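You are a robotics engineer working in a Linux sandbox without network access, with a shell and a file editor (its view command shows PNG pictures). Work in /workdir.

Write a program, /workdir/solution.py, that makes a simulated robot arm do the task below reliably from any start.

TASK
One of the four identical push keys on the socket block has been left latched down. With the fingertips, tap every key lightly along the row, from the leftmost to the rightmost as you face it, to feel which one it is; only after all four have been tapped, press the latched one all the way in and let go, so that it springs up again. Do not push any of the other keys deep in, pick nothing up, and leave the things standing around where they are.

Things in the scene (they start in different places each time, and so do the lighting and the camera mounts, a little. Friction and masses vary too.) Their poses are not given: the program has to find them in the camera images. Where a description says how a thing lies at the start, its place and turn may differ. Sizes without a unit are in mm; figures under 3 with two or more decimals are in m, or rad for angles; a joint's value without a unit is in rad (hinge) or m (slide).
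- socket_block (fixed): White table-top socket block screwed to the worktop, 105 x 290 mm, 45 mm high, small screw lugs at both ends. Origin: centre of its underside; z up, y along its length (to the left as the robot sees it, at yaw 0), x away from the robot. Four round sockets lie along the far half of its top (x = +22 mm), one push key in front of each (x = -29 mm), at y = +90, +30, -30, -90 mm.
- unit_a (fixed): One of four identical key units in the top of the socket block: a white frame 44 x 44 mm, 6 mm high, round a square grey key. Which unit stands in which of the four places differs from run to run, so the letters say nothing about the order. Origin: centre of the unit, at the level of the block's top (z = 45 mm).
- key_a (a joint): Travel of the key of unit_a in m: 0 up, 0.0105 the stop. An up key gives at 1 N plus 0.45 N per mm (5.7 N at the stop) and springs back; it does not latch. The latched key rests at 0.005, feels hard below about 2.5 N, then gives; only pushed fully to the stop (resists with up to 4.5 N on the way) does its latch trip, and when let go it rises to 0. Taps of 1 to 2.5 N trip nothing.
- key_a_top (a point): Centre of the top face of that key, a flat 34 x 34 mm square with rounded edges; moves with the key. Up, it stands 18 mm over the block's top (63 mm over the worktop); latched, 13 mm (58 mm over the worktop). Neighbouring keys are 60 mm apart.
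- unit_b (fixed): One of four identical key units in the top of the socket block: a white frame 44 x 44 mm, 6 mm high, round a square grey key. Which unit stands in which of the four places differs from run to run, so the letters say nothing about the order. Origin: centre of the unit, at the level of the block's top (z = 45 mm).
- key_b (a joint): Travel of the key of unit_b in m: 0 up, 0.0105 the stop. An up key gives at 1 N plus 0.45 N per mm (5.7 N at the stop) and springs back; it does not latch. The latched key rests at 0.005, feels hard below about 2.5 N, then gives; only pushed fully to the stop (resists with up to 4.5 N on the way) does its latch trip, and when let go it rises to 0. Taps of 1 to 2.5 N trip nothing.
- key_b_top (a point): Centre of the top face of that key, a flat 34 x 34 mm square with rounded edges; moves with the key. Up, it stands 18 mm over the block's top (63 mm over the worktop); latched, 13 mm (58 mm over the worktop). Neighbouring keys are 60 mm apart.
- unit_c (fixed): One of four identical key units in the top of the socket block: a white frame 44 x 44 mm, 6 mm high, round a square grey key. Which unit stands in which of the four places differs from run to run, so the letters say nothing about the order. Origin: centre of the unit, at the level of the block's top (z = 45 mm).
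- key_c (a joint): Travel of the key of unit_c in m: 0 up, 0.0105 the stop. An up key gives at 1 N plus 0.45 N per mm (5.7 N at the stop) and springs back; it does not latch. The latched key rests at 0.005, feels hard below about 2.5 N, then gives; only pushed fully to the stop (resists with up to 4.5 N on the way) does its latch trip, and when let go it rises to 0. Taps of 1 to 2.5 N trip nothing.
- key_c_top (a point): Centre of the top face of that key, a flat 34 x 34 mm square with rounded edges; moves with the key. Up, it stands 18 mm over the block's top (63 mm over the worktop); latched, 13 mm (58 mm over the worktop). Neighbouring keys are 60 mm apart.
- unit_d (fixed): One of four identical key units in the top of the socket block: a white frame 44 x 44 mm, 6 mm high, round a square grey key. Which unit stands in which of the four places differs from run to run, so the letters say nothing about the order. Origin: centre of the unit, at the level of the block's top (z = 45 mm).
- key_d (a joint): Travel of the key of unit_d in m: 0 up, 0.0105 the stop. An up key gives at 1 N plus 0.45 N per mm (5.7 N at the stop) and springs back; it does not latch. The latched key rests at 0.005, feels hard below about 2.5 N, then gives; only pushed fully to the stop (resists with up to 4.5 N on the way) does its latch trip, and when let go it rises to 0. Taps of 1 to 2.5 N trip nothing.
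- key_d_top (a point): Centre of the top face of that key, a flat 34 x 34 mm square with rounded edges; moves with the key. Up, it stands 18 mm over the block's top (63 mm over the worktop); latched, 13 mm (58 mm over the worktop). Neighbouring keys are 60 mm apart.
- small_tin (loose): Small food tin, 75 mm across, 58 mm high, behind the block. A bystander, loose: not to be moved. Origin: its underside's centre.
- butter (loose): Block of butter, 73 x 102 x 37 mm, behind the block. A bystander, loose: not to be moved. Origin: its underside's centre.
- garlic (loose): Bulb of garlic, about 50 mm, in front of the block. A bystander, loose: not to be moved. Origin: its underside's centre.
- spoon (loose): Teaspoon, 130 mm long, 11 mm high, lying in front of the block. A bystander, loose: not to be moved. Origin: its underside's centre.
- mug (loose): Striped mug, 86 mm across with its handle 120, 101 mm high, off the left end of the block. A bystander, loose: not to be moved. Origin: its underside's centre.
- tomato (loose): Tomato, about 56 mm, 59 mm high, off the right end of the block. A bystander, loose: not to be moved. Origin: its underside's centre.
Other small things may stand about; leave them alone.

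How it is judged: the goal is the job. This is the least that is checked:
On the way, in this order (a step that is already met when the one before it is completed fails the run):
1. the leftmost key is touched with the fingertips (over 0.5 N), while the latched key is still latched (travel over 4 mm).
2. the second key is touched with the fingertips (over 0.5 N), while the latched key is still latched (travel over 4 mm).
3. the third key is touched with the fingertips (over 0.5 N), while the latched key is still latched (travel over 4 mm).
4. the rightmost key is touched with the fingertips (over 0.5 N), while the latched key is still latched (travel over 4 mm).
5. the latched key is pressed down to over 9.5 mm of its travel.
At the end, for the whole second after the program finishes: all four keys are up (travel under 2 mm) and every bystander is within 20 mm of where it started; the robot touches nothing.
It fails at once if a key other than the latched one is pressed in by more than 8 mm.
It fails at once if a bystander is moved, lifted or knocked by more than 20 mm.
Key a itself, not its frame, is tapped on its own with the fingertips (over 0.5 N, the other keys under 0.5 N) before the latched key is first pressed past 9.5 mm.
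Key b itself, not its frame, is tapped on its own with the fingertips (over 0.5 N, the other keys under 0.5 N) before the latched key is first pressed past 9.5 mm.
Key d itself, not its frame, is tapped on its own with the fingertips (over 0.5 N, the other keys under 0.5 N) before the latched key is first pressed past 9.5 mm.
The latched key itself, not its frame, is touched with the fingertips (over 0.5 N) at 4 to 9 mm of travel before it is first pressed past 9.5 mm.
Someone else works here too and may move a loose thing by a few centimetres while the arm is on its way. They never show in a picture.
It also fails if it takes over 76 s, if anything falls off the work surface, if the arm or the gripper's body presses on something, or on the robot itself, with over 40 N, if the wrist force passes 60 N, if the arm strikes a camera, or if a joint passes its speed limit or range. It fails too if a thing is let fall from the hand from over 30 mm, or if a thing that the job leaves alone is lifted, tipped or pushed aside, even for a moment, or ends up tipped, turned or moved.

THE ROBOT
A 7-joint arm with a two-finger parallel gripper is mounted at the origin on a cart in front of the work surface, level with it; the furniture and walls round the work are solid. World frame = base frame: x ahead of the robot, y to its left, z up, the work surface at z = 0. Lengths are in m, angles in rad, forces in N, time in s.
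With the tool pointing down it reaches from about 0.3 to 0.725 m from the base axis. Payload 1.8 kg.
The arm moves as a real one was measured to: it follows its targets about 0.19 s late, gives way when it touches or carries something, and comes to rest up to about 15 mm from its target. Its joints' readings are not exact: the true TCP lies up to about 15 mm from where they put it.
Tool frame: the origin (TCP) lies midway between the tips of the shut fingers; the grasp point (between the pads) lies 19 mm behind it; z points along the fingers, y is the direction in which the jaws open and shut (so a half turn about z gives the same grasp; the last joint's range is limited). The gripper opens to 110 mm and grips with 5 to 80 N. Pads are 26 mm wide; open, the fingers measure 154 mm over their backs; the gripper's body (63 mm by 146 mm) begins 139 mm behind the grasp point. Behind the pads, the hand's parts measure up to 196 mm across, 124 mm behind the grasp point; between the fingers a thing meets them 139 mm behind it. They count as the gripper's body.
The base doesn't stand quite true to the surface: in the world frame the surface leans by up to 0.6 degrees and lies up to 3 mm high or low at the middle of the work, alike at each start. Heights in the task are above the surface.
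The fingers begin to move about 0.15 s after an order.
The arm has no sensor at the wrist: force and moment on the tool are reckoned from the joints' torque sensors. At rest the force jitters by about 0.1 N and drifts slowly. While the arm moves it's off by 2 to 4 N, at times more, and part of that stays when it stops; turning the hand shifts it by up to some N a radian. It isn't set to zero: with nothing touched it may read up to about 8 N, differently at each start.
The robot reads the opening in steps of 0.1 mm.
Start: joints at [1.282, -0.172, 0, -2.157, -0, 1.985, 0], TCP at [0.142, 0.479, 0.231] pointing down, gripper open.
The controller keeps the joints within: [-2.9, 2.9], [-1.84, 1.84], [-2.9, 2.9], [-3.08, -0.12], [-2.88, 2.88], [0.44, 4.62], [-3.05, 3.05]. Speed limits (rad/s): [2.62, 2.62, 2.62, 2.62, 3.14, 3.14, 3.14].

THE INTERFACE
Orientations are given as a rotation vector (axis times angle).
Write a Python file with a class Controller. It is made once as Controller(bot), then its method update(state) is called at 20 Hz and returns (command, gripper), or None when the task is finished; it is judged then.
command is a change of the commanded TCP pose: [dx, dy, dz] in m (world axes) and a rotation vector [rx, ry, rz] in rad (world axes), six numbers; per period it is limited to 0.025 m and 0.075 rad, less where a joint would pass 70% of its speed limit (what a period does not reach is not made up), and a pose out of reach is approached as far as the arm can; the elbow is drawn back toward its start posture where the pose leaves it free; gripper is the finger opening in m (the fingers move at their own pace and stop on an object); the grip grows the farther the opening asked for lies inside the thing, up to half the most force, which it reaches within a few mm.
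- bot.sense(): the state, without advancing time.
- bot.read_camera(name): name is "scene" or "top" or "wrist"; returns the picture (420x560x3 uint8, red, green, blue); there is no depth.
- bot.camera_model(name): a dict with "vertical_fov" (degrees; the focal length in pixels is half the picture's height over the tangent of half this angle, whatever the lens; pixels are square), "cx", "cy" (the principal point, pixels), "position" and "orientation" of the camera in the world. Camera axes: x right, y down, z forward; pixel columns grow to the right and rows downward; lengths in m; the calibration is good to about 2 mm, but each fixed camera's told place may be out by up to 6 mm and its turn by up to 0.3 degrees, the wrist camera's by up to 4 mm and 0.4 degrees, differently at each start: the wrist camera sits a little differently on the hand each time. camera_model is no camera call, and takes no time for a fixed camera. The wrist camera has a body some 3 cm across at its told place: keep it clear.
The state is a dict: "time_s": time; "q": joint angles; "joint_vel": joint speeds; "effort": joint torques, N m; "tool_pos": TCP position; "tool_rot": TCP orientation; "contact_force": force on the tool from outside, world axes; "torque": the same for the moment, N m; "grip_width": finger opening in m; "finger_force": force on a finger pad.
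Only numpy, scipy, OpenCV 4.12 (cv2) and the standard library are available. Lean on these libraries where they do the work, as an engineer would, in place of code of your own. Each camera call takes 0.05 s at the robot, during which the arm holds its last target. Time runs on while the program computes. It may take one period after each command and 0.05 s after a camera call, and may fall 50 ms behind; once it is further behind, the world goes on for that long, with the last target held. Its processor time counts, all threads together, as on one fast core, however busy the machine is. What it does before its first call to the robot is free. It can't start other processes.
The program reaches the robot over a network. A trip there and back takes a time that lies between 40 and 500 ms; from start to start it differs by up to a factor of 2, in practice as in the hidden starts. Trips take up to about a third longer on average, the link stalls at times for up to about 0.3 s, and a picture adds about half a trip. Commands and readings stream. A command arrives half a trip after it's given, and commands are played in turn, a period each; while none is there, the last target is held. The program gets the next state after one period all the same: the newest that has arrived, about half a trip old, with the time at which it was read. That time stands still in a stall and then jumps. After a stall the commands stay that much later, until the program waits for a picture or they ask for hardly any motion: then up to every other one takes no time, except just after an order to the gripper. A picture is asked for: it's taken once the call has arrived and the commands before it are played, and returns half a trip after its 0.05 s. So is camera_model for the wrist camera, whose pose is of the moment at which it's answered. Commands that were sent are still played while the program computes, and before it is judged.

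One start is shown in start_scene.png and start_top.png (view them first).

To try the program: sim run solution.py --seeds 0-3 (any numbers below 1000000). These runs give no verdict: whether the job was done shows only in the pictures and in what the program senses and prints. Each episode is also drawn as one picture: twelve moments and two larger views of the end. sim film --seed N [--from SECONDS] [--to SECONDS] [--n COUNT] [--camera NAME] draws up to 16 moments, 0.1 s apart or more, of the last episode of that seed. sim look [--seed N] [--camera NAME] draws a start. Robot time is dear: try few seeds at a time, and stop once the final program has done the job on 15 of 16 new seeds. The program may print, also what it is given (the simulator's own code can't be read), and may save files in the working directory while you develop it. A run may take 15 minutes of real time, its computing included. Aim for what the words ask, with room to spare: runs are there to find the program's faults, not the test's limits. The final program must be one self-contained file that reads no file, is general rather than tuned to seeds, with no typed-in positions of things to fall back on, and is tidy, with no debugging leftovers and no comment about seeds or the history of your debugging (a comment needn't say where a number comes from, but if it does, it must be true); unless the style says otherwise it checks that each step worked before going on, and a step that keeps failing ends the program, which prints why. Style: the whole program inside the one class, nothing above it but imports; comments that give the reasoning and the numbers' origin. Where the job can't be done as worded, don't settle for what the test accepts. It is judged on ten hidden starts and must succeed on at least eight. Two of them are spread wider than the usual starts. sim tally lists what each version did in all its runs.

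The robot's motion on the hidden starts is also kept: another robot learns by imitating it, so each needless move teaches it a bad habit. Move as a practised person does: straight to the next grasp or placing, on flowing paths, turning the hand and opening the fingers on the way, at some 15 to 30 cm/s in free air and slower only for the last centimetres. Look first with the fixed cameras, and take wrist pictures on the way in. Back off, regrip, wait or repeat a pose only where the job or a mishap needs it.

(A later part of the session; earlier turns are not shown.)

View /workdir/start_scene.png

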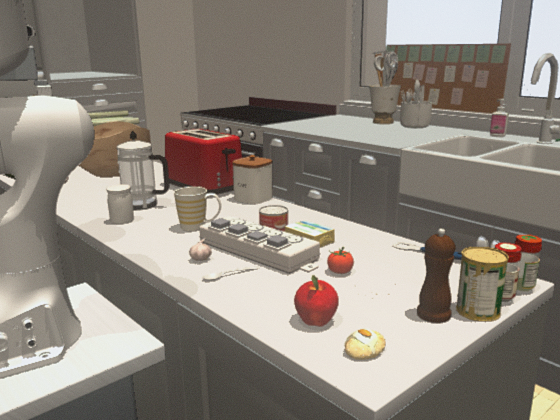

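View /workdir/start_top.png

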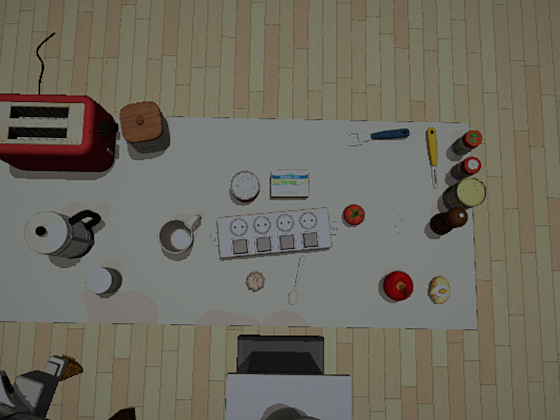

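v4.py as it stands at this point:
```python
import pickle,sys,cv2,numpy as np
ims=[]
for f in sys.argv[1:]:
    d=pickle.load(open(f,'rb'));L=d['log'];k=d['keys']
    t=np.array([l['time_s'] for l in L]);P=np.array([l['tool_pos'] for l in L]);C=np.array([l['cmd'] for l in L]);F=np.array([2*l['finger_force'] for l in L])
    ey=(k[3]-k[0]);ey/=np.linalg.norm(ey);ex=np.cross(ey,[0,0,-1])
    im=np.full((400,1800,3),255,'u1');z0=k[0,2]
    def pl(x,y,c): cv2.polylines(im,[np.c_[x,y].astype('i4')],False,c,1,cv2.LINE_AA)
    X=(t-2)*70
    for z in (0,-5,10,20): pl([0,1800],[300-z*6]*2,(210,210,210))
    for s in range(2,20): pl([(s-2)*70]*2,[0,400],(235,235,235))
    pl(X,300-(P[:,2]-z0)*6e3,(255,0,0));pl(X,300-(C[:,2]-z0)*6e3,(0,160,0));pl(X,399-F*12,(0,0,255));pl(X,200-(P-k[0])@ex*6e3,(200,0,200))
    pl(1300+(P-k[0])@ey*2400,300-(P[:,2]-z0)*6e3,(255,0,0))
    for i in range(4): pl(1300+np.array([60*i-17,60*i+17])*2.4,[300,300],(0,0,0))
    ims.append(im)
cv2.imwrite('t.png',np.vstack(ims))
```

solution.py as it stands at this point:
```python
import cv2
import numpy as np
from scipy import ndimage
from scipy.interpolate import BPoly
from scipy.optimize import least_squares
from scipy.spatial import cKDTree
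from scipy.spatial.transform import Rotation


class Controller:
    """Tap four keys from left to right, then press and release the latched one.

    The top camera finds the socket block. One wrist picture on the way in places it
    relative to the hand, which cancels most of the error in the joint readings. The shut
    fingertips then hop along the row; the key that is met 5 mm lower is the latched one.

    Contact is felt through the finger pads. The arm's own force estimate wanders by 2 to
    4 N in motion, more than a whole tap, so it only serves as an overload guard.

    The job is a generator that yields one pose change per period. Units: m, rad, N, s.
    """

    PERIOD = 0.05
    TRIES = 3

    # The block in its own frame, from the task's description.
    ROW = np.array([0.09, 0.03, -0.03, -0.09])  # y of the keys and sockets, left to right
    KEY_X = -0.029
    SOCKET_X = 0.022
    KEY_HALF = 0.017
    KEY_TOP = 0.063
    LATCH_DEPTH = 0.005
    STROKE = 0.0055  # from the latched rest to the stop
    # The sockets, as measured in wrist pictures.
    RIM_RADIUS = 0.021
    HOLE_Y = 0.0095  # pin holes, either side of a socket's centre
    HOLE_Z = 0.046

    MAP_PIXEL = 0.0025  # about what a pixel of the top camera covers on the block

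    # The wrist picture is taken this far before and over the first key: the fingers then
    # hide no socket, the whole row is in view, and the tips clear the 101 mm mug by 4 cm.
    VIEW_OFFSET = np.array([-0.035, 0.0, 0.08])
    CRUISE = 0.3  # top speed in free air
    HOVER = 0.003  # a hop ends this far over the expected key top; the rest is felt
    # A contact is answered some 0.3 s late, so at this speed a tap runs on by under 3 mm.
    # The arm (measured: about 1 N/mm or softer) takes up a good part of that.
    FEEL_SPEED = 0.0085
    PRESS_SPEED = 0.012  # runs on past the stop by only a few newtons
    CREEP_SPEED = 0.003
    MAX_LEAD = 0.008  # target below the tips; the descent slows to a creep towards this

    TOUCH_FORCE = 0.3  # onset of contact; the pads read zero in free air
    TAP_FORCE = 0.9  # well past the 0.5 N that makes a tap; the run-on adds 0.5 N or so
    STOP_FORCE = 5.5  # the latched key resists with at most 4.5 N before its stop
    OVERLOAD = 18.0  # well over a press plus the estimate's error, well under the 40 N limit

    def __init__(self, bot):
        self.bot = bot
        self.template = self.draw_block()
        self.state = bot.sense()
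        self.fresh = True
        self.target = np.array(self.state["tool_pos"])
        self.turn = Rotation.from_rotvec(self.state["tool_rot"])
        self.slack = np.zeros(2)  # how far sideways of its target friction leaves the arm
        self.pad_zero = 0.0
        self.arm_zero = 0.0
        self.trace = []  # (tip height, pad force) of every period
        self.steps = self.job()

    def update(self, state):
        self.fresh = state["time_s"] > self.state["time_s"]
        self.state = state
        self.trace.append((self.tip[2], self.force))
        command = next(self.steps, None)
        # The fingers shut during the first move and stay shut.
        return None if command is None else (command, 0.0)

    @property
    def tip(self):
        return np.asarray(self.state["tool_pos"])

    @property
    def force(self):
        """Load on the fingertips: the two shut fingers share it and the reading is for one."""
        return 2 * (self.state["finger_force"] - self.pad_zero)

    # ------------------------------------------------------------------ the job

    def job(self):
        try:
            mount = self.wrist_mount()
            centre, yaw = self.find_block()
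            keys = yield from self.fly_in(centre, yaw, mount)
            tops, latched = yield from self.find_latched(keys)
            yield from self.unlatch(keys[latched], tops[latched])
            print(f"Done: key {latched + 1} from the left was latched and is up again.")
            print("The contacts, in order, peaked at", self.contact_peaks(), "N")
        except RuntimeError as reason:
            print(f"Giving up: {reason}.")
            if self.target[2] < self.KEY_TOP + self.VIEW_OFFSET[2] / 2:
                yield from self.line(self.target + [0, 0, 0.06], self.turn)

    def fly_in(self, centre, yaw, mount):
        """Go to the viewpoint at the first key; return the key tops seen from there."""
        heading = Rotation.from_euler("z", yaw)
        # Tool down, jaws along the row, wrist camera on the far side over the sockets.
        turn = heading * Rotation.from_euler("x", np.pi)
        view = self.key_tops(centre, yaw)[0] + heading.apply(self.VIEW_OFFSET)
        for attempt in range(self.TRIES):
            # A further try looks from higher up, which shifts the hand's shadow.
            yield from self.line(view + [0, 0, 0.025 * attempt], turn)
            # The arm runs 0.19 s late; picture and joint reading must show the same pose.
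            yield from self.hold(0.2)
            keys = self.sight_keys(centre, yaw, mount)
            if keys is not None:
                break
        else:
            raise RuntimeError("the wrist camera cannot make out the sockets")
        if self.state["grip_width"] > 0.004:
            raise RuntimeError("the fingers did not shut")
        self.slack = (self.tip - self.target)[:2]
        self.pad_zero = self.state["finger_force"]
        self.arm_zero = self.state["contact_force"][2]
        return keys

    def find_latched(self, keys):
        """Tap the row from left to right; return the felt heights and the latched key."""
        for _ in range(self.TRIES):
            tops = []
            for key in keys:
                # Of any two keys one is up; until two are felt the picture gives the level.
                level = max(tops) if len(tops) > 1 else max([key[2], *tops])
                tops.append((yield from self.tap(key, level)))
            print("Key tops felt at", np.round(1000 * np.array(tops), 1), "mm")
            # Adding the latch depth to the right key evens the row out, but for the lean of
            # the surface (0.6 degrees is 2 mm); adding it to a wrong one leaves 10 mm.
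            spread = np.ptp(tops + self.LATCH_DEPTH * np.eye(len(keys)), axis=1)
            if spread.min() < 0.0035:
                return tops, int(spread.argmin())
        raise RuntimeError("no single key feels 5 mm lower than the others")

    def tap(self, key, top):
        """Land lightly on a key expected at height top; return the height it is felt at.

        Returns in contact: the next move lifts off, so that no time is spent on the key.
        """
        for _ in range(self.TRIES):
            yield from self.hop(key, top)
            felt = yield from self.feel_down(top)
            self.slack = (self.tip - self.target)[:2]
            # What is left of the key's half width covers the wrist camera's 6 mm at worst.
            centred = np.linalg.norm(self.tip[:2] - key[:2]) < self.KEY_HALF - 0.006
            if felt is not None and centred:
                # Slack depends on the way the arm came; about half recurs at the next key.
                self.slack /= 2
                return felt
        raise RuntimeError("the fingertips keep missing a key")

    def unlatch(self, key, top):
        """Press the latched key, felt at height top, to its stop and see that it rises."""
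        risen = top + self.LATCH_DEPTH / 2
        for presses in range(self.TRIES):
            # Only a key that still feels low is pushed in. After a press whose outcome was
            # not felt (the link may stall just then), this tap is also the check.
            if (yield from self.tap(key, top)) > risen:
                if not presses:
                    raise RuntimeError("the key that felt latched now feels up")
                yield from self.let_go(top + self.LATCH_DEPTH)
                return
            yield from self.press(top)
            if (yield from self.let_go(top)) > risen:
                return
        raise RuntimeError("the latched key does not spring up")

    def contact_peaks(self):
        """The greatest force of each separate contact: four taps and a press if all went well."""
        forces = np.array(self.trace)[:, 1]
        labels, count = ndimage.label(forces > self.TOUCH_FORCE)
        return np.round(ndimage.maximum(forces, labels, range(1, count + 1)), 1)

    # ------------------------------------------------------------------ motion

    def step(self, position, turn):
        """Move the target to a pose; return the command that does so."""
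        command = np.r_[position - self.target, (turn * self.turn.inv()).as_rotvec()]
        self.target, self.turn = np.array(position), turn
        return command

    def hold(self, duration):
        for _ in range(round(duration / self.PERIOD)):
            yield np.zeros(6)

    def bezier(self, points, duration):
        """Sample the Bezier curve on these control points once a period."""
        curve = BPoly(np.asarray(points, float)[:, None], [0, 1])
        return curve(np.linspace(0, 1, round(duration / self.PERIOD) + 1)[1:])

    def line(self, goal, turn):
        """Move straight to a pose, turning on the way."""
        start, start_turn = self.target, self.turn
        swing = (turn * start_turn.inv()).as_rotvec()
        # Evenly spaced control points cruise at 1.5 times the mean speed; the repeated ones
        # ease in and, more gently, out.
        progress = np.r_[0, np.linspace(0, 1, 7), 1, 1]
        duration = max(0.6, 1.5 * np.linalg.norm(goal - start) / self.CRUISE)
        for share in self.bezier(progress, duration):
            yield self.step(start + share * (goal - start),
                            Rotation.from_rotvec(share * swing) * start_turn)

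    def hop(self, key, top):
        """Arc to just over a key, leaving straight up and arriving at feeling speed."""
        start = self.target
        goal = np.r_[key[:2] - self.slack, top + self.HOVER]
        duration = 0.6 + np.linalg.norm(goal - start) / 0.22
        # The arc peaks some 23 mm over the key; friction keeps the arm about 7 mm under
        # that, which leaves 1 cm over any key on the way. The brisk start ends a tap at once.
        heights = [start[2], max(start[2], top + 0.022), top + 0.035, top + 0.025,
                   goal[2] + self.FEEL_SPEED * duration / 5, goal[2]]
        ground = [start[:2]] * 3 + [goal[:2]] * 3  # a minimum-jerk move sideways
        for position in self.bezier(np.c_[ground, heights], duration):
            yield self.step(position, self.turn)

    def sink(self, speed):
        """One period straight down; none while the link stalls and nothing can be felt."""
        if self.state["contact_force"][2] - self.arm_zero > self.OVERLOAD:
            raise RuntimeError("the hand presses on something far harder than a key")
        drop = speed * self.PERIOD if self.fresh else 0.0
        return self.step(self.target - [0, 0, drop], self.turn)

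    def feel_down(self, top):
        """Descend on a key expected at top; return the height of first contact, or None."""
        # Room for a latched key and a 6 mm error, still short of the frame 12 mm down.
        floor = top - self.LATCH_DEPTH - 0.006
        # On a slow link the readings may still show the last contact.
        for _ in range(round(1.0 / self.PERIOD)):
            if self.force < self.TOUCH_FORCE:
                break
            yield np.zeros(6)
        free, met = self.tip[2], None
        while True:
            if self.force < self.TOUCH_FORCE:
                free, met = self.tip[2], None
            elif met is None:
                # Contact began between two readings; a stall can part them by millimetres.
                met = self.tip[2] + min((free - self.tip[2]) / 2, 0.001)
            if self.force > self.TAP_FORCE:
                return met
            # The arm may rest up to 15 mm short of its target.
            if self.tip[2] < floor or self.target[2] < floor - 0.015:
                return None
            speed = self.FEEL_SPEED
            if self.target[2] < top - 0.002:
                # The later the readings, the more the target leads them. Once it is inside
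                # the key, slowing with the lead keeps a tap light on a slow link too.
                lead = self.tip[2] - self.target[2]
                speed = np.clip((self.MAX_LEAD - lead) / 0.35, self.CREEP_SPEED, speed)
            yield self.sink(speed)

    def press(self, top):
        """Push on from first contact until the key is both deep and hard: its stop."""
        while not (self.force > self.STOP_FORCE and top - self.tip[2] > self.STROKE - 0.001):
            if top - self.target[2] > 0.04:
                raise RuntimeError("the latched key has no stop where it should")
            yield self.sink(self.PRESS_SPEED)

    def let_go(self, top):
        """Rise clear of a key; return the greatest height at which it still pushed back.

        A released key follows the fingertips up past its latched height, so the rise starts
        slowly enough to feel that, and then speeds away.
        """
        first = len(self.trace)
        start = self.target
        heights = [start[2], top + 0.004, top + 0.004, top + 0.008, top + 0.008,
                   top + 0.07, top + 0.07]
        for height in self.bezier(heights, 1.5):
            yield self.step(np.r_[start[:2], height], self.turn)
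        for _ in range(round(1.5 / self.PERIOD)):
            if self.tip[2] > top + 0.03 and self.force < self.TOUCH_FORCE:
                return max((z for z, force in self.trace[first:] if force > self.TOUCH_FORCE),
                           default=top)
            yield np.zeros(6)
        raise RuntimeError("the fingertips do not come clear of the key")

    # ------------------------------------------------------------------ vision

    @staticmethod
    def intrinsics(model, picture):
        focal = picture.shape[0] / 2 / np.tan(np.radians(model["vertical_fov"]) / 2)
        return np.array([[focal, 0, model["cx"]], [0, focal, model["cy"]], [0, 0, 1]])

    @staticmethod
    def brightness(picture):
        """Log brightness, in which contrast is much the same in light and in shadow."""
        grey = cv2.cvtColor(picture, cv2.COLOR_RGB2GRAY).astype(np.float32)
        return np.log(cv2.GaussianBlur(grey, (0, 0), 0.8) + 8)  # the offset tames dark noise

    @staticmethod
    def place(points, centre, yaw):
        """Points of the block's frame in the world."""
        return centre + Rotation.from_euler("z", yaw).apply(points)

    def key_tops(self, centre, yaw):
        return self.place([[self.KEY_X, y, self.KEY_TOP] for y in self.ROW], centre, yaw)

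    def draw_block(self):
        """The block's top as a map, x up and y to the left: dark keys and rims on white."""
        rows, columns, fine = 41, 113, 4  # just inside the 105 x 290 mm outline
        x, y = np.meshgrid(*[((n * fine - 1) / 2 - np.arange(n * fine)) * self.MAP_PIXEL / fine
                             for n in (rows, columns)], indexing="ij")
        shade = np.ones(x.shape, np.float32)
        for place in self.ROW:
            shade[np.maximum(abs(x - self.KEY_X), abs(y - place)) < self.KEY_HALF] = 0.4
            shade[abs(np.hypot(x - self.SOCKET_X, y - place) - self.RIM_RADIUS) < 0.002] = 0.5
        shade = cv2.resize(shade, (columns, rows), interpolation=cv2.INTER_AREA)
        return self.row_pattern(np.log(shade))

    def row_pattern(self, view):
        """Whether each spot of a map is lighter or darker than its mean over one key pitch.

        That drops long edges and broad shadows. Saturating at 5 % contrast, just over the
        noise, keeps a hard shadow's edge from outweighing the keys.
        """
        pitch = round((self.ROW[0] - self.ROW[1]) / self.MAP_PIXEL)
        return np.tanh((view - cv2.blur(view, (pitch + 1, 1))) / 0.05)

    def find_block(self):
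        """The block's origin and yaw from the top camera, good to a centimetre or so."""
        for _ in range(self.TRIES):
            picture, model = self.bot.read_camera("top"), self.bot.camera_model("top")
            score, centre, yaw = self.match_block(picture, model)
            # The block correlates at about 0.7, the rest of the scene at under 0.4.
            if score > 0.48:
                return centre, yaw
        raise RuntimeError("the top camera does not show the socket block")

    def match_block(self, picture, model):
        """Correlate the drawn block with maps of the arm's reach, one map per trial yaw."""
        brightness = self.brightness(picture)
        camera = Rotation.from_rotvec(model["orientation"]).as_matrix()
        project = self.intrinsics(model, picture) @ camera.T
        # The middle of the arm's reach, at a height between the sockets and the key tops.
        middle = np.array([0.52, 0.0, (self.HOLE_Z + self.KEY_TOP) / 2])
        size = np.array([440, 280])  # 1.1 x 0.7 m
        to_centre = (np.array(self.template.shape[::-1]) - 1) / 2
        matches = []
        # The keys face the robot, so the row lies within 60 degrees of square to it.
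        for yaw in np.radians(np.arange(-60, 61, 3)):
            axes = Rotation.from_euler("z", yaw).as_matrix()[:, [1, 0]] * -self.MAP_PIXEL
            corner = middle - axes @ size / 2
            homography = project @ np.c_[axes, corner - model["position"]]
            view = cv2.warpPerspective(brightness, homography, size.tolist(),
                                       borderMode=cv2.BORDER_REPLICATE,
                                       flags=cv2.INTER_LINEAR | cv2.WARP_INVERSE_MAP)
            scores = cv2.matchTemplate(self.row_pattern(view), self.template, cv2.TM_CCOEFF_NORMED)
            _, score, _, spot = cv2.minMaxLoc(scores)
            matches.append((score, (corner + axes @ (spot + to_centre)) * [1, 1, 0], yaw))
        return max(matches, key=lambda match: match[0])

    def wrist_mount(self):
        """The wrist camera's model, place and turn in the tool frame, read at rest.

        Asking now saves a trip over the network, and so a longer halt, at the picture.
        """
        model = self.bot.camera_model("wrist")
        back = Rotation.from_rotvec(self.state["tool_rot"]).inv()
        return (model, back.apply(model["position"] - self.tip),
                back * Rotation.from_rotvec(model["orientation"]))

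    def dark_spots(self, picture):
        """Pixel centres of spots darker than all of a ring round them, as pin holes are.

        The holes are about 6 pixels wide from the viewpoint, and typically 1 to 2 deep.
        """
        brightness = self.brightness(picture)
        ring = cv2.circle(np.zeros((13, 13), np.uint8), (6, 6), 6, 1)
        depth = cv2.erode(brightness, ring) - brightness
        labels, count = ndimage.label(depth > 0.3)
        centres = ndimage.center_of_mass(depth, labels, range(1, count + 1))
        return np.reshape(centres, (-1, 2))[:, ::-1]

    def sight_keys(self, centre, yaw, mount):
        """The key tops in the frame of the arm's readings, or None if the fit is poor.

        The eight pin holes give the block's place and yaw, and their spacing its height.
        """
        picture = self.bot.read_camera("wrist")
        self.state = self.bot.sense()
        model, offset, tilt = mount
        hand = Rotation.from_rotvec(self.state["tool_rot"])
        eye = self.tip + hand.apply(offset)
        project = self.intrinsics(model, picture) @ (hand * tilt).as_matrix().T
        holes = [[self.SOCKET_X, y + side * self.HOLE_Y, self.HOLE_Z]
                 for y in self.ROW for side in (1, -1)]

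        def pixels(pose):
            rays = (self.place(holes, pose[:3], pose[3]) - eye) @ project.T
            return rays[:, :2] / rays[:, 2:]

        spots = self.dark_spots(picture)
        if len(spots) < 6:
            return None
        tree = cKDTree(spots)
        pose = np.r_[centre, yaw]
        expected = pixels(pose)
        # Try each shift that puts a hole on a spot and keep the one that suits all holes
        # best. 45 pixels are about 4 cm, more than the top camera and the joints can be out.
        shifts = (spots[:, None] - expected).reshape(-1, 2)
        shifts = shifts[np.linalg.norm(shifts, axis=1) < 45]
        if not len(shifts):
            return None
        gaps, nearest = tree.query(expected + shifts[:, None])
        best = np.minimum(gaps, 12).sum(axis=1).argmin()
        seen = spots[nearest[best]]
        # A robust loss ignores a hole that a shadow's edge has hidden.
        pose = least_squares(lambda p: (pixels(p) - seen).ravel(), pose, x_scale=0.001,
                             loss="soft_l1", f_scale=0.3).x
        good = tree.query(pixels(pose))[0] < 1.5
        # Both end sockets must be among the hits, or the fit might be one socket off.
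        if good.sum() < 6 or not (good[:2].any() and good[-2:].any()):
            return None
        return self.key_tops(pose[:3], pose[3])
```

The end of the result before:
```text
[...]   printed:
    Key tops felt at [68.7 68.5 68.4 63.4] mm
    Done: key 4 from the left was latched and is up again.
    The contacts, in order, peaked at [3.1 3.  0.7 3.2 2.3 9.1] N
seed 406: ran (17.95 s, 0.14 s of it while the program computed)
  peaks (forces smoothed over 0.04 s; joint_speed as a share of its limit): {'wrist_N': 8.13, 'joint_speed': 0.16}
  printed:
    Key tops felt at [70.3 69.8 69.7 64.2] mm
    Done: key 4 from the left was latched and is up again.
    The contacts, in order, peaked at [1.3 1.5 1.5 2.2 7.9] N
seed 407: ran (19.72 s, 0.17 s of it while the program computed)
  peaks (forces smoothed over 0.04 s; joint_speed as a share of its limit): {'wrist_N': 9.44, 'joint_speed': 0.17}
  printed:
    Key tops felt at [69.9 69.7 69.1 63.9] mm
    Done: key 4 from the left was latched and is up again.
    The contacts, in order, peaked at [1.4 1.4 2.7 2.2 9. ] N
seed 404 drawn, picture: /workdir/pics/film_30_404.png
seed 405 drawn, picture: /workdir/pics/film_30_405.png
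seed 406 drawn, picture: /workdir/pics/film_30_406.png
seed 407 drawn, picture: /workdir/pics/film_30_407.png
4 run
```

```bash
cd /workdir; sh mkdbg.sh; sim run dbg.py --seeds 402,405 | grep -v picture; python3 v4.py data/r_*
cat > v8.py <<'E'
import pickle,glob,numpy as np
from scipy import ndimage
for f in sorted(glob.glob('data/r_*')):
    L=pickle.load(open(f,'rb'))['log'];F=np.array([2*l['finger_force'] for l in L]);z=np.array([l['tool_pos'][2] for l in L])*1e3;c=np.array([l['cmd'][2] for l in L])*1e3
    lab,k=ndimage.label(F>.1);print(f)
    for j in range(1,k):
        i=np.nonzero(lab==j)[0];a=i[0]
        print(' lead at onset %.1f  deepest target %.1f travel %.1f peak %.1f v_in %.0f'%(z[a]-c[a],z[a]-c[a-2:i[-1]].min(),z[a]-z[i].min(),F[i].max(),(z[a-3]-z[a-1])/.1),F[i].round(1))
E
python3 v8.py
```

View /workdir/t.png

```text
seed 402: ran (16.67 s, 0.12 s of it while the program computed)
  peaks (forces smoothed over 0.04 s; joint_speed as a share of its limit): {'wrist_N': 7.76, 'joint_speed': 0.15}
  printed:
    top [538. 144.   0.] -6.0 wrist-top [[15.1, -1.9, 3.8], [13.6, -1.8, 3.8]]
    Key tops felt at [66.2 71.2 70.1 69.6] mm
    Done: key 1 from the left was latched and is up again.
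    The contacts, in order, peaked at [2.2 7.5 1.4 1.4 7.4] N
    /workdir/data/r_537_143.pkl
    contact key 0 t 5.08-5.56 peak 2.20 z first/min/last [-0.5 -1.1 -0.9] xy [-1.7  1.7] slide [0.3 0.3]
    contact key 1 t 6.38-6.76 peak 7.51 z first/min/last [3.4 1.  2.7] xy [6.4 4.5] slide [0.6 1.7]
    contact key 2 t 7.76-8.57 peak 1.37 z first/min/last [3.1 1.5 2.5] xy [-2.9  0.4] slide [0.9 0.9]
    contact key 3 t 10.20-10.80 peak 1.38 z first/min/last [2.6 1.  1.8] xy [-2.8  1.6] slide [0.5 0.6]
    contact key 0 t 12.22-14.72 peak 7.43 z first/min/last [-1.  -7.1  3.7] xy [-4.  -0.4] slide [4.6 0.4]
seed 405: ran (20.63 s, 0.12 s of it while the program computed)
  peaks (forces smoothed over 0.04 s; joint_speed as a share of its limit): {'wrist_N': 9.36, 'joint_speed': 0.2}
  printed:
    top [ 529. -136.    0.] 12.0 wrist-top [[7.2, 2.0, 6.8], [10.4, 2.7, 6.8]]
    Key tops felt at [68.7 68.5 68.4 63.4] mm
    Done: key 4 from the left was latched and is up again.
    The contacts, in order, peaked at [3.1 3.  0.7 3.2 2.3 9.1] N
    /workdir/data/r_528_-136.pkl
    contact key 0 t 6.94-7.70 peak 3.15 z first/min/last [-1.2 -3.5 -1.9] xy [ 0.2 -1. ] slide [2.3 0.4]
    contact key 1 t 9.03-9.96 peak 3.01 z first/min/last [-1.2 -3.7 -1.9] xy [-4.8  0.2] slide [2.6 0.7]
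    contact key 2 t 10.96-12.14 peak 3.17 z first/min/last [-1.1 -3.8 -2.3] xy [-5.6 -0.3] slide [2.9 0.6]
    contact key 3 t 14.02-14.71 peak 2.30 z first/min/last [-6.1 -7.  -6.2] xy [-4.   1.2] slide [1.1 0.4]
    contact key 3 t 15.85-18.55 peak 9.05 z first/min/last [ -6.1 -12.8  -1.7] xy [ 0.7 -0.1] slide [3.9 1.2]
2 run
data/r_528_-136.pkl
 lead at onset 5.6  deepest target 6.3 travel 2.3 peak 3.1 v_in 6 [0.7 0.9 1.  1.  1.1 1.2 1.2 1.3 1.4 1.5 1.8 3.1 3.1 2.7 1.5 1. ]
 lead at onset 4.9  deepest target 6.7 travel 2.5 peak 3.0 v_in 4 [0.3 0.7 0.8 0.8 0.9 0.9 1.1 1.2 1.3 1.4 1.5 1.6 2.8 2.8 2.9 3.  2.4 1.4
 0.9 0.9]
 lead at onset 3.6  deepest target 6.6 travel 2.5 peak 3.2 v_in 11 [0.2 0.7 0.2 0.3 0.4 0.6 0.6 0.7 0.8 0.9 1.  1.1 1.3 1.4 1.5 2.2 3.2 3.2
 3.2 3.2 2.5 1.5 1.1]
 lead at onset 5.2  deepest target 5.2 travel 0.4 peak 2.3 v_in 6 [1.7 1.6 1.7 1.7 1.7 1.8 1.9 2.1 2.2 2.2 2.3 2.3 0.4]
data/r_537_143.pkl
 lead at onset 3.3  deepest target 4.6 travel 0.6 peak 2.2 v_in 1 [0.1 0.3 0.8 1.3 1.6 1.7 1.9 2.1 2.2 2.2 1.8]
 lead at onset 2.6  deepest target 2.6 travel 2.4 peak 7.5 v_in 36 [1.2 1.5 7.5 2.5 1.5 1.6 2.3 1.6 1.1]
 lead at onset -0.1  deepest target 3.3 travel 1.6 peak 1.4 v_in 15 [0.6 0.7 0.7 0.7 0.7 0.8 0.8 0.9 1.  1.  1.1 1.2 1.2 1.3 1.4 1.3 1. ]
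 lead at onset 5.0  deepest target 5.8 travel 1.7 peak 1.4 v_in 7 [0.6 0.8 0.9 0.9 1.  1.1 1.2 1.3 1.4 1.4 1.4 1.3 1.1]
data/r_611_-3.pkl
 lead at onset 2.0  deepest target 2.0 travel 0.4 peak 1.0 v_in 30 [0.9 1.  1.  0.9 0.9 0.9 0.9 1.  1.  1.  0.7]
 lead at onset 4.1  deepest target 5.0 travel 1.8 peak 1.3 v_in 5 [0.1 0.4 0.7 0.7 0.8 0.8 0.9 1.  1.1 1.2 1.3 1.3 1.1 0.7]
 lead at onset 4.4  deepest target 4.8 travel 0.5 peak 2.2 v_in 7 [0.2 1.7 1.6 1.7 1.8 1.8 1.9 2.  2.2 2.2 2.1 1.1]
 lead at onset 1.8  deepest target 1.8 travel 0.0 peak 0.7 v_in 23 [0.7 0.5 0.1]
 lead at onset -17.1  deepest target -11.6 travel 0.3 peak 0.8 v_in -0 [0.2 0.6 0.7 0.8 0.5]
```

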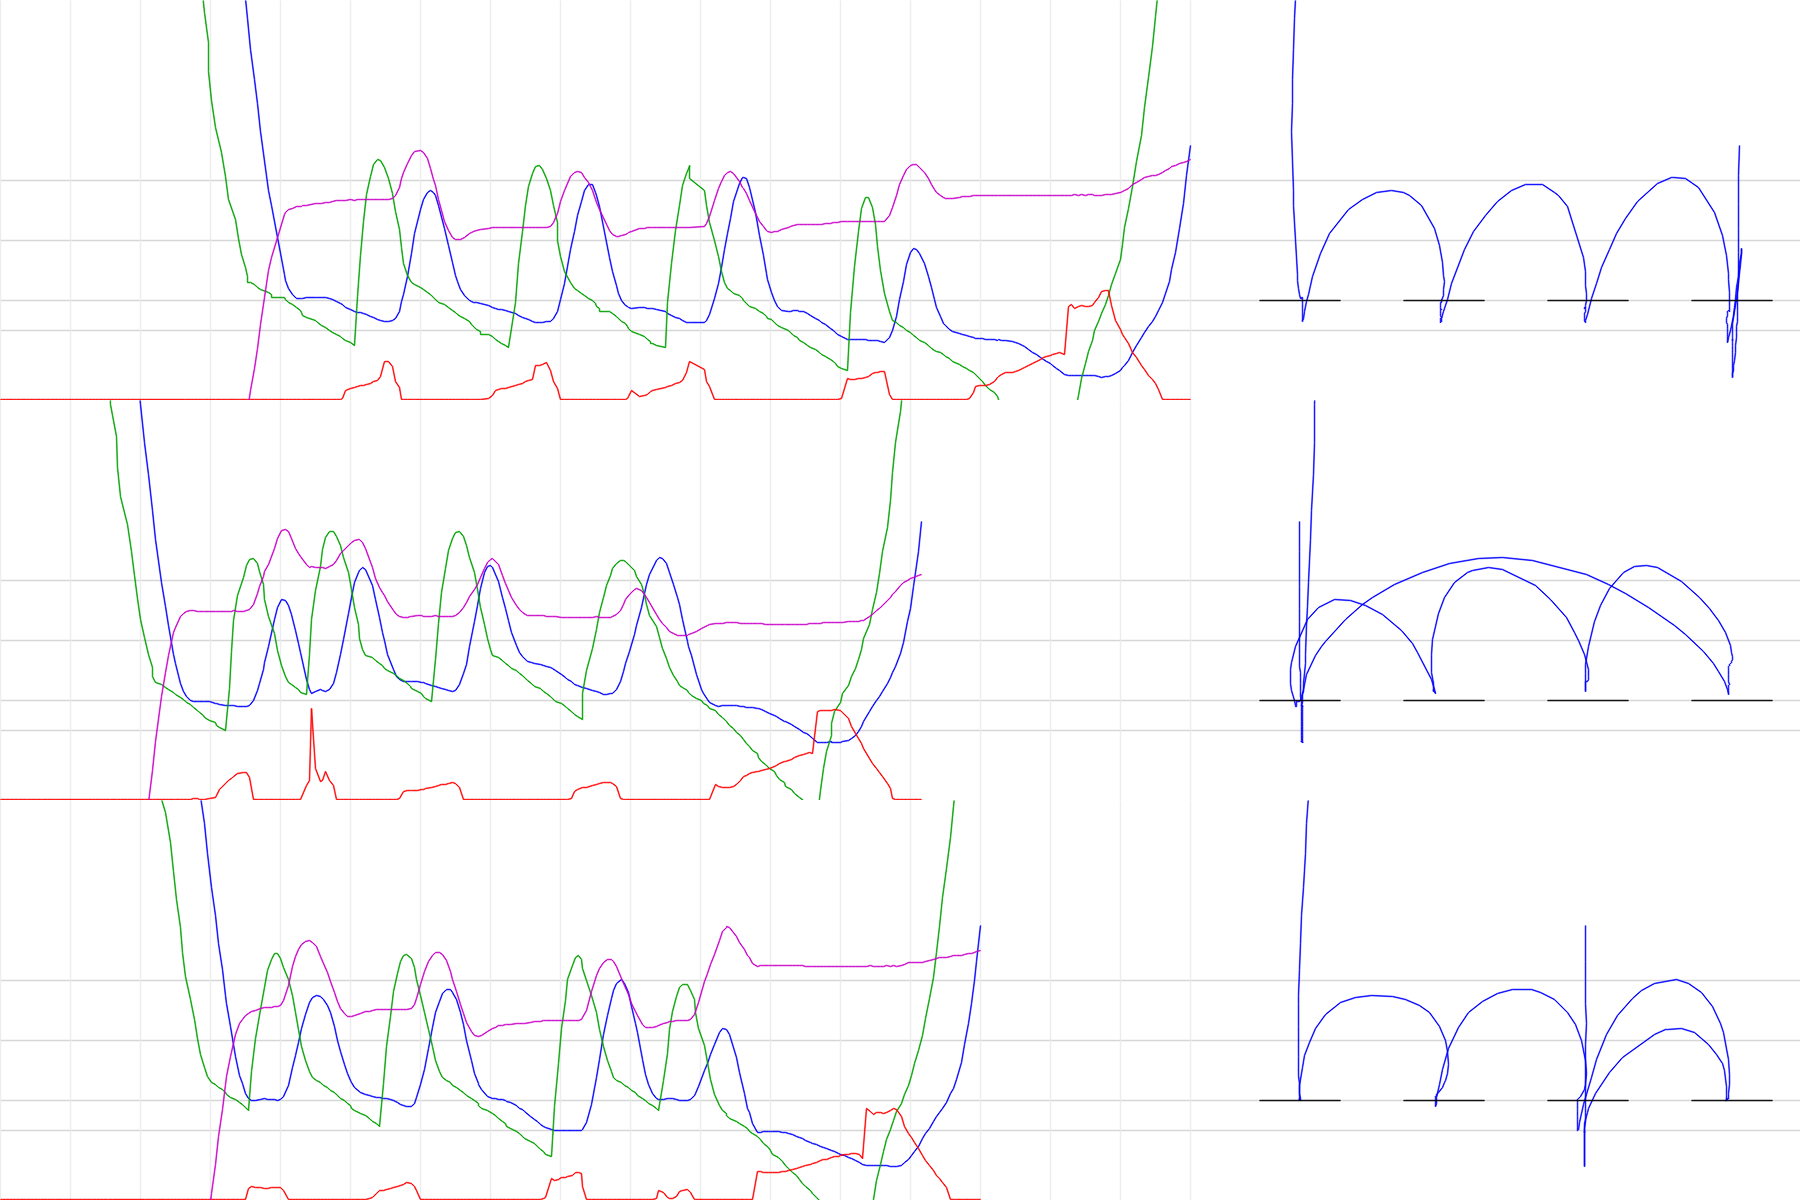

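```bash
cd /workdir; python3 - <<'E'
s=open('solution.py').read()
def rep(a,b):
    global s
    assert s.count(a)==1,a
    s=s.replace(a,b)
rep('''    TAP_FORCE = 0.9  # well past the 0.5 N that makes a tap; the run-on adds 0.5 N or so
''','''    # A tap is over once it is past 0.5 N with the target this deep in the key, which runs on
    # to about 1.3 N, or once it is firm already. A bounce on landing is neither.
    TAP_FORCE = 0.6
    TAP_DEPTH = 0.004
    FIRM_FORCE = 1.2
''')
rep('''            if self.force > self.TAP_FORCE:
                return met
''','''            if self.force > self.FIRM_FORCE or (self.force > self.TAP_FORCE
                                                and met - self.target[2] > self.TAP_DEPTH):
                return met
''')
rep('''                # Of any two keys one is up; until two are felt the picture gives the level.
                level = max(tops) if len(tops) > 1 else max([key[2], *tops])
                tops.append((yield from self.tap(key, level)))
''','''                # Expect each key as high as it can be. Of any two keys one is up; until two
                # are felt the picture bounds the level, give or take the camera's mount.
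                if len(tops) > 1:
                    level = max(tops)
                else:
                    level = min([key[2] + 0.003, *(top + self.LATCH_DEPTH for top in tops)])
                tops.append((yield from self.tap(key, level)))
''')
rep('''        # Room for a latched key and a 6 mm error, still short of the frame 12 mm down.
        floor = top - self.LATCH_DEPTH - 0.006
''','''        # Room for a latched key under a guess that is up to 8 mm too high.
        floor = top - self.LATCH_DEPTH - 0.008
''')
rep('''        duration = 0.6 + np.linalg.norm(goal - start) / 0.22
        # The arc peaks some 23 mm over the key; friction keeps the arm about 7 mm under
        # that, which leaves 1 cm over any key on the way. The brisk start ends a tap at once.
        heights = [start[2], max(start[2], top + 0.022), top + 0.035, top + 0.025,
                   goal[2] + self.FEEL_SPEED * duration / 5, goal[2]]
''','''        length = np.linalg.norm(goal - start)
        duration = 0.6 + length / 0.22
        # The arc peaks some 23 mm over the key, more on a long hop; friction keeps the arm
        # about 7 mm under that, which leaves 1 cm over any key on the way. The brisk start
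        # ends a tap at once, and the flat end keeps the arm from overshooting into the key.
        heights = [start[2], max(start[2], top + 0.022), top + 0.036 + 0.08 * length,
                   top + 0.011 + 0.05 * length,
                   goal[2] + self.FEEL_SPEED * duration / 5, goal[2]]
''')
open('solution.py','w').write(s)
E
rm data/r_*; sh mkdbg.sh; sim run dbg.py --seeds 402,405,301,403 | grep -v picture; python3 v4.py data/r_*; python3 v8.py
```

View /workdir/t.png

```text
seed 402: ran (17.07 s, 0.12 s of it while the program computed)
  peaks (forces smoothed over 0.04 s; joint_speed as a share of its limit): {'wrist_N': 7.83, 'joint_speed': 0.15}
  printed:
    top [538. 144.   0.] -6.0 wrist-top [[15.1, -1.9, 3.8], [13.6, -1.8, 3.8]]
    Key tops felt at [66.4 71.  70.  69.5] mm
    Done: key 1 from the left was latched and is up again.
    The contacts, in order, peaked at [2.2 1.6 1.8 1.1 8.2] N
    /workdir/data/r_537_143.pkl
    contact key 0 t 5.47-5.83 peak 2.21 z first/min/last [-0.7 -1.1 -1.1] xy [-1.6  2.8] slide [0.2 0.1]
    contact key 1 t 6.71-7.18 peak 1.60 z first/min/last [3.2 1.6 4.1] xy [5.4 3.4] slide [1.1 0.9]
    contact key 2 t 8.05-8.93 peak 1.77 z first/min/last [3.  1.  2.5] xy [-1.1  0.8] slide [1.1 0.8]
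    contact key 3 t 10.47-10.99 peak 1.06 z first/min/last [2.8 1.7 2.5] xy [-3.   1.9] slide [0.6 0.6]
    contact key 0 t 12.43-15.05 peak 8.20 z first/min/last [-0.7 -7.1  3.5] xy [-4.8 -0.8] slide [5.1 0.7]
seed 405: ran (20.83 s, 0.12 s of it while the program computed)
  peaks (forces smoothed over 0.04 s; joint_speed as a share of its limit): {'wrist_N': 9.23, 'joint_speed': 0.2}
  printed:
    top [ 529. -136.    0.] 12.0 wrist-top [[7.2, 2.0, 6.8], [10.4, 2.7, 6.8]]
    Key tops felt at [68.7 68.5 68.4 63.6] mm
    Done: key 4 from the left was latched and is up again.
    The contacts, in order, peaked at [1.5 2.2 1.6 2.2 9. ] N
    /workdir/data/r_528_-136.pkl
    contact key 0 t 7.24-7.92 peak 1.52 z first/min/last [-0.9 -3.1 -2.1] xy [ 0.6 -1.2] slide [1.5 0.3]
    contact key 1 t 9.70-10.40 peak 2.15 z first/min/last [-1.1 -3.6 -2. ] xy [-4.6  0. ] slide [2.2 0.6]
    contact key 2 t 11.65-12.39 peak 1.55 z first/min/last [-1.2 -3.4 -2. ] xy [-4.9  0.5] slide [2.1 0.8]
    contact key 3 t 14.26-14.85 peak 2.24 z first/min/last [-6.4 -6.9 -6.1] xy [-4.4  1.1] slide [1.  0.4]
    contact key 3 t 16.04-18.70 peak 8.96 z first/min/last [ -6.2 -12.8  -1.6] xy [ 0.9 -0.2] slide [3.8 1.1]
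seed 301: ran (18.72 s, 0.12 s of it while the program computed)
  peaks (forces smoothed over 0.04 s; joint_speed as a share of its limit): {'wrist_N': 7.6, 'joint_speed': 0.16}
  printed:
    top [612.  -4.   0.] 15.0 wrist-top [[11.6, 7.7, 6.6], [11.4, 7.7, 6.6]]
    Key tops felt at [70.6 70.  65.  69.7] mm
    Done: key 3 from the left was latched and is up again.
    The contacts, in order, peaked at [1.4 1.3 2.2 1.2 7.5] N
    /workdir/data/r_611_-3.pkl
    contact key 0 t 6.18-6.72 peak 1.40 z first/min/last [ 0.7 -1.1 -0.1] xy [-0.6  1.5] slide [1.4 0.5]
    contact key 1 t 8.32-8.88 peak 1.33 z first/min/last [ 0.6 -1.2 -0.4] xy [-2.4  3.2] slide [1.1 0.1]
    contact key 2 t 10.77-11.27 peak 2.17 z first/min/last [-4.5 -5.1 -4.9] xy [-4.9  2.6] slide [0.5 0.1]
    contact key 3 t 12.42-13.18 peak 1.15 z first/min/last [ 0.2 -1.1  0.1] xy [-3.5  0.4] slide [1.7 0.8]
    contact key 2 t 13.97-16.69 peak 7.51 z first/min/last [ -5.5 -11.1   0.2] xy [5.5 3. ] slide [1.4 0.3]
seed 403: ran (19.34 s, 0.13 s of it while the program computed)
  peaks (forces smoothed over 0.04 s; joint_speed as a share of its limit): {'wrist_N': 9.11, 'joint_speed': 0.16}
  printed:
    top [537.  90.   0.] 12.0 wrist-top [[7.9, 3.4, 7.6], [13.2, 4.7, 7.6]]
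    Key tops felt at [70.4 69.8 69.8 64.5] mm
    Done: key 4 from the left was latched and is up again.
    The contacts, in order, peaked at [1.4 1.3 1.3 2.2 8.6] N
    /workdir/data/r_536_90.pkl
    contact key 0 t 6.11-6.67 peak 1.43 z first/min/last [-0.4 -2.2 -1. ] xy [-0.2  0.9] slide [1.6 0.6]
    contact key 1 t 8.57-9.18 peak 1.28 z first/min/last [-0.6 -2.2 -0.6] xy [0.5 0.9] slide [1.  0.1]
    contact key 2 t 10.66-11.23 peak 1.31 z first/min/last [-1.  -2.6 -2. ] xy [-1.9 -0.1] slide [0.4 0.1]
    contact key 3 t 13.18-13.68 peak 2.20 z first/min/last [-6.  -6.6 -6.4] xy [-6.1 -0.1] slide [0.5 0.1]
    contact key 3 t 14.83-17.31 peak 8.63 z first/min/last [ -5.9 -12.6  -1.7] xy [-0.4  0.5] slide [4.2 0.4]
4 run
data/r_528_-136.pkl
 lead at onset 5.2  deepest target 5.2 travel 1.8 peak 1.5 v_in 8 [0.7 0.8 0.9 0.9 1.  1.  1.1 1.2 1.3 1.4 1.4 1.5 1.5 1.1]
 lead at onset 5.4  deepest target 5.4 travel 2.1 peak 2.2 v_in 7 [0.7 0.8 0.9 0.9 1.  1.  1.1 1.2 1.4 1.5 1.6 2.2 1.4 0.9]
 lead at onset 4.9  deepest target 5.3 travel 2.1 peak 1.6 v_in 2 [0.3 0.7 0.8 0.8 0.8 0.8 0.8 1.1 1.2 1.3 1.4 1.5 1.6 1.3 0.9]
 lead at onset 5.0  deepest target 5.0 travel 0.5 peak 2.2 v_in 9 [0.7 1.6 1.6 1.6 1.6 1.6 1.7 1.8 2.  2.2 2.2 2.2 0.3]
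data/r_536_90.pkl
 lead at onset 4.6  deepest target 5.0 travel 1.8 peak 1.4 v_in 8 [0.4 0.9 0.9 1.  1.  1.  1.2 1.3 1.4 1.4 1.2 0.9]
 lead at onset 5.4  deepest target 5.7 travel 1.5 peak 1.3 v_in 9 [0.3 0.8 0.8 0.9 0.9 1.  1.1 1.1 1.1 1.2 1.3 1.1 0.4]
 lead at onset 5.3  deepest target 5.7 travel 1.6 peak 1.3 v_in 10 [0.4 0.8 0.9 1.  1.1 1.1 1.1 1.2 1.2 1.3 1.3 1.2 1.1]
 lead at onset 4.5  deepest target 4.5 travel 0.3 peak 2.2 v_in 8 [1.  1.7 1.7 1.7 1.8 1.8 1.9 2.2 2.2 1.5]
data/r_537_143.pkl
 lead at onset 3.5  deepest target 3.9 travel 0.4 peak 2.2 v_in 8 [0.7 1.9 1.9 2.1 2.2 2.2 2.2 2.2 2.2]
 lead at onset -0.2  deepest target 0.2 travel 1.7 peak 1.6 v_in 40 [0.8 1.4 1.6 1.6 1.6 1.5 1.5 1.6 1.4 1.2]
 lead at onset -0.9  deepest target 2.9 travel 2.0 peak 1.8 v_in 49 [0.8 0.9 0.9 0.9 0.9 0.9 1.  1.1 1.1 1.2 1.3 1.4 1.4 1.5 1.6 1.8 1.5 0.9]
 lead at onset 4.4  deepest target 4.9 travel 1.0 peak 1.1 v_in 3 [0.2 0.7 0.7 0.8 0.8 0.9 1.  1.  1.1 1.1 1.  0.7]
data/r_611_-3.pkl
 lead at onset 4.5  deepest target 4.9 travel 1.8 peak 1.4 v_in 8 [0.4 0.8 0.9 1.  1.  1.1 1.1 1.2 1.3 1.4 1.3 1. ]
 lead at onset 4.8  deepest target 4.8 travel 1.3 peak 1.3 v_in 8 [0.8 0.9 0.9 1.  1.  1.1 1.1 1.3 1.3 1.2 1.2 1. ]
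 lead at onset 4.4  deepest target 4.4 travel 0.3 peak 2.2 v_in 7 [0.8 1.6 1.6 1.6 1.7 1.7 1.8 2.  2.2 1.2]
 lead at onset 3.7  deepest target 4.1 travel 1.2 peak 1.2 v_in 1 [0.4 0.7 0.7 0.7 0.8 0.8 0.9 1.  1.1 1.2 1.1 0.5]
```

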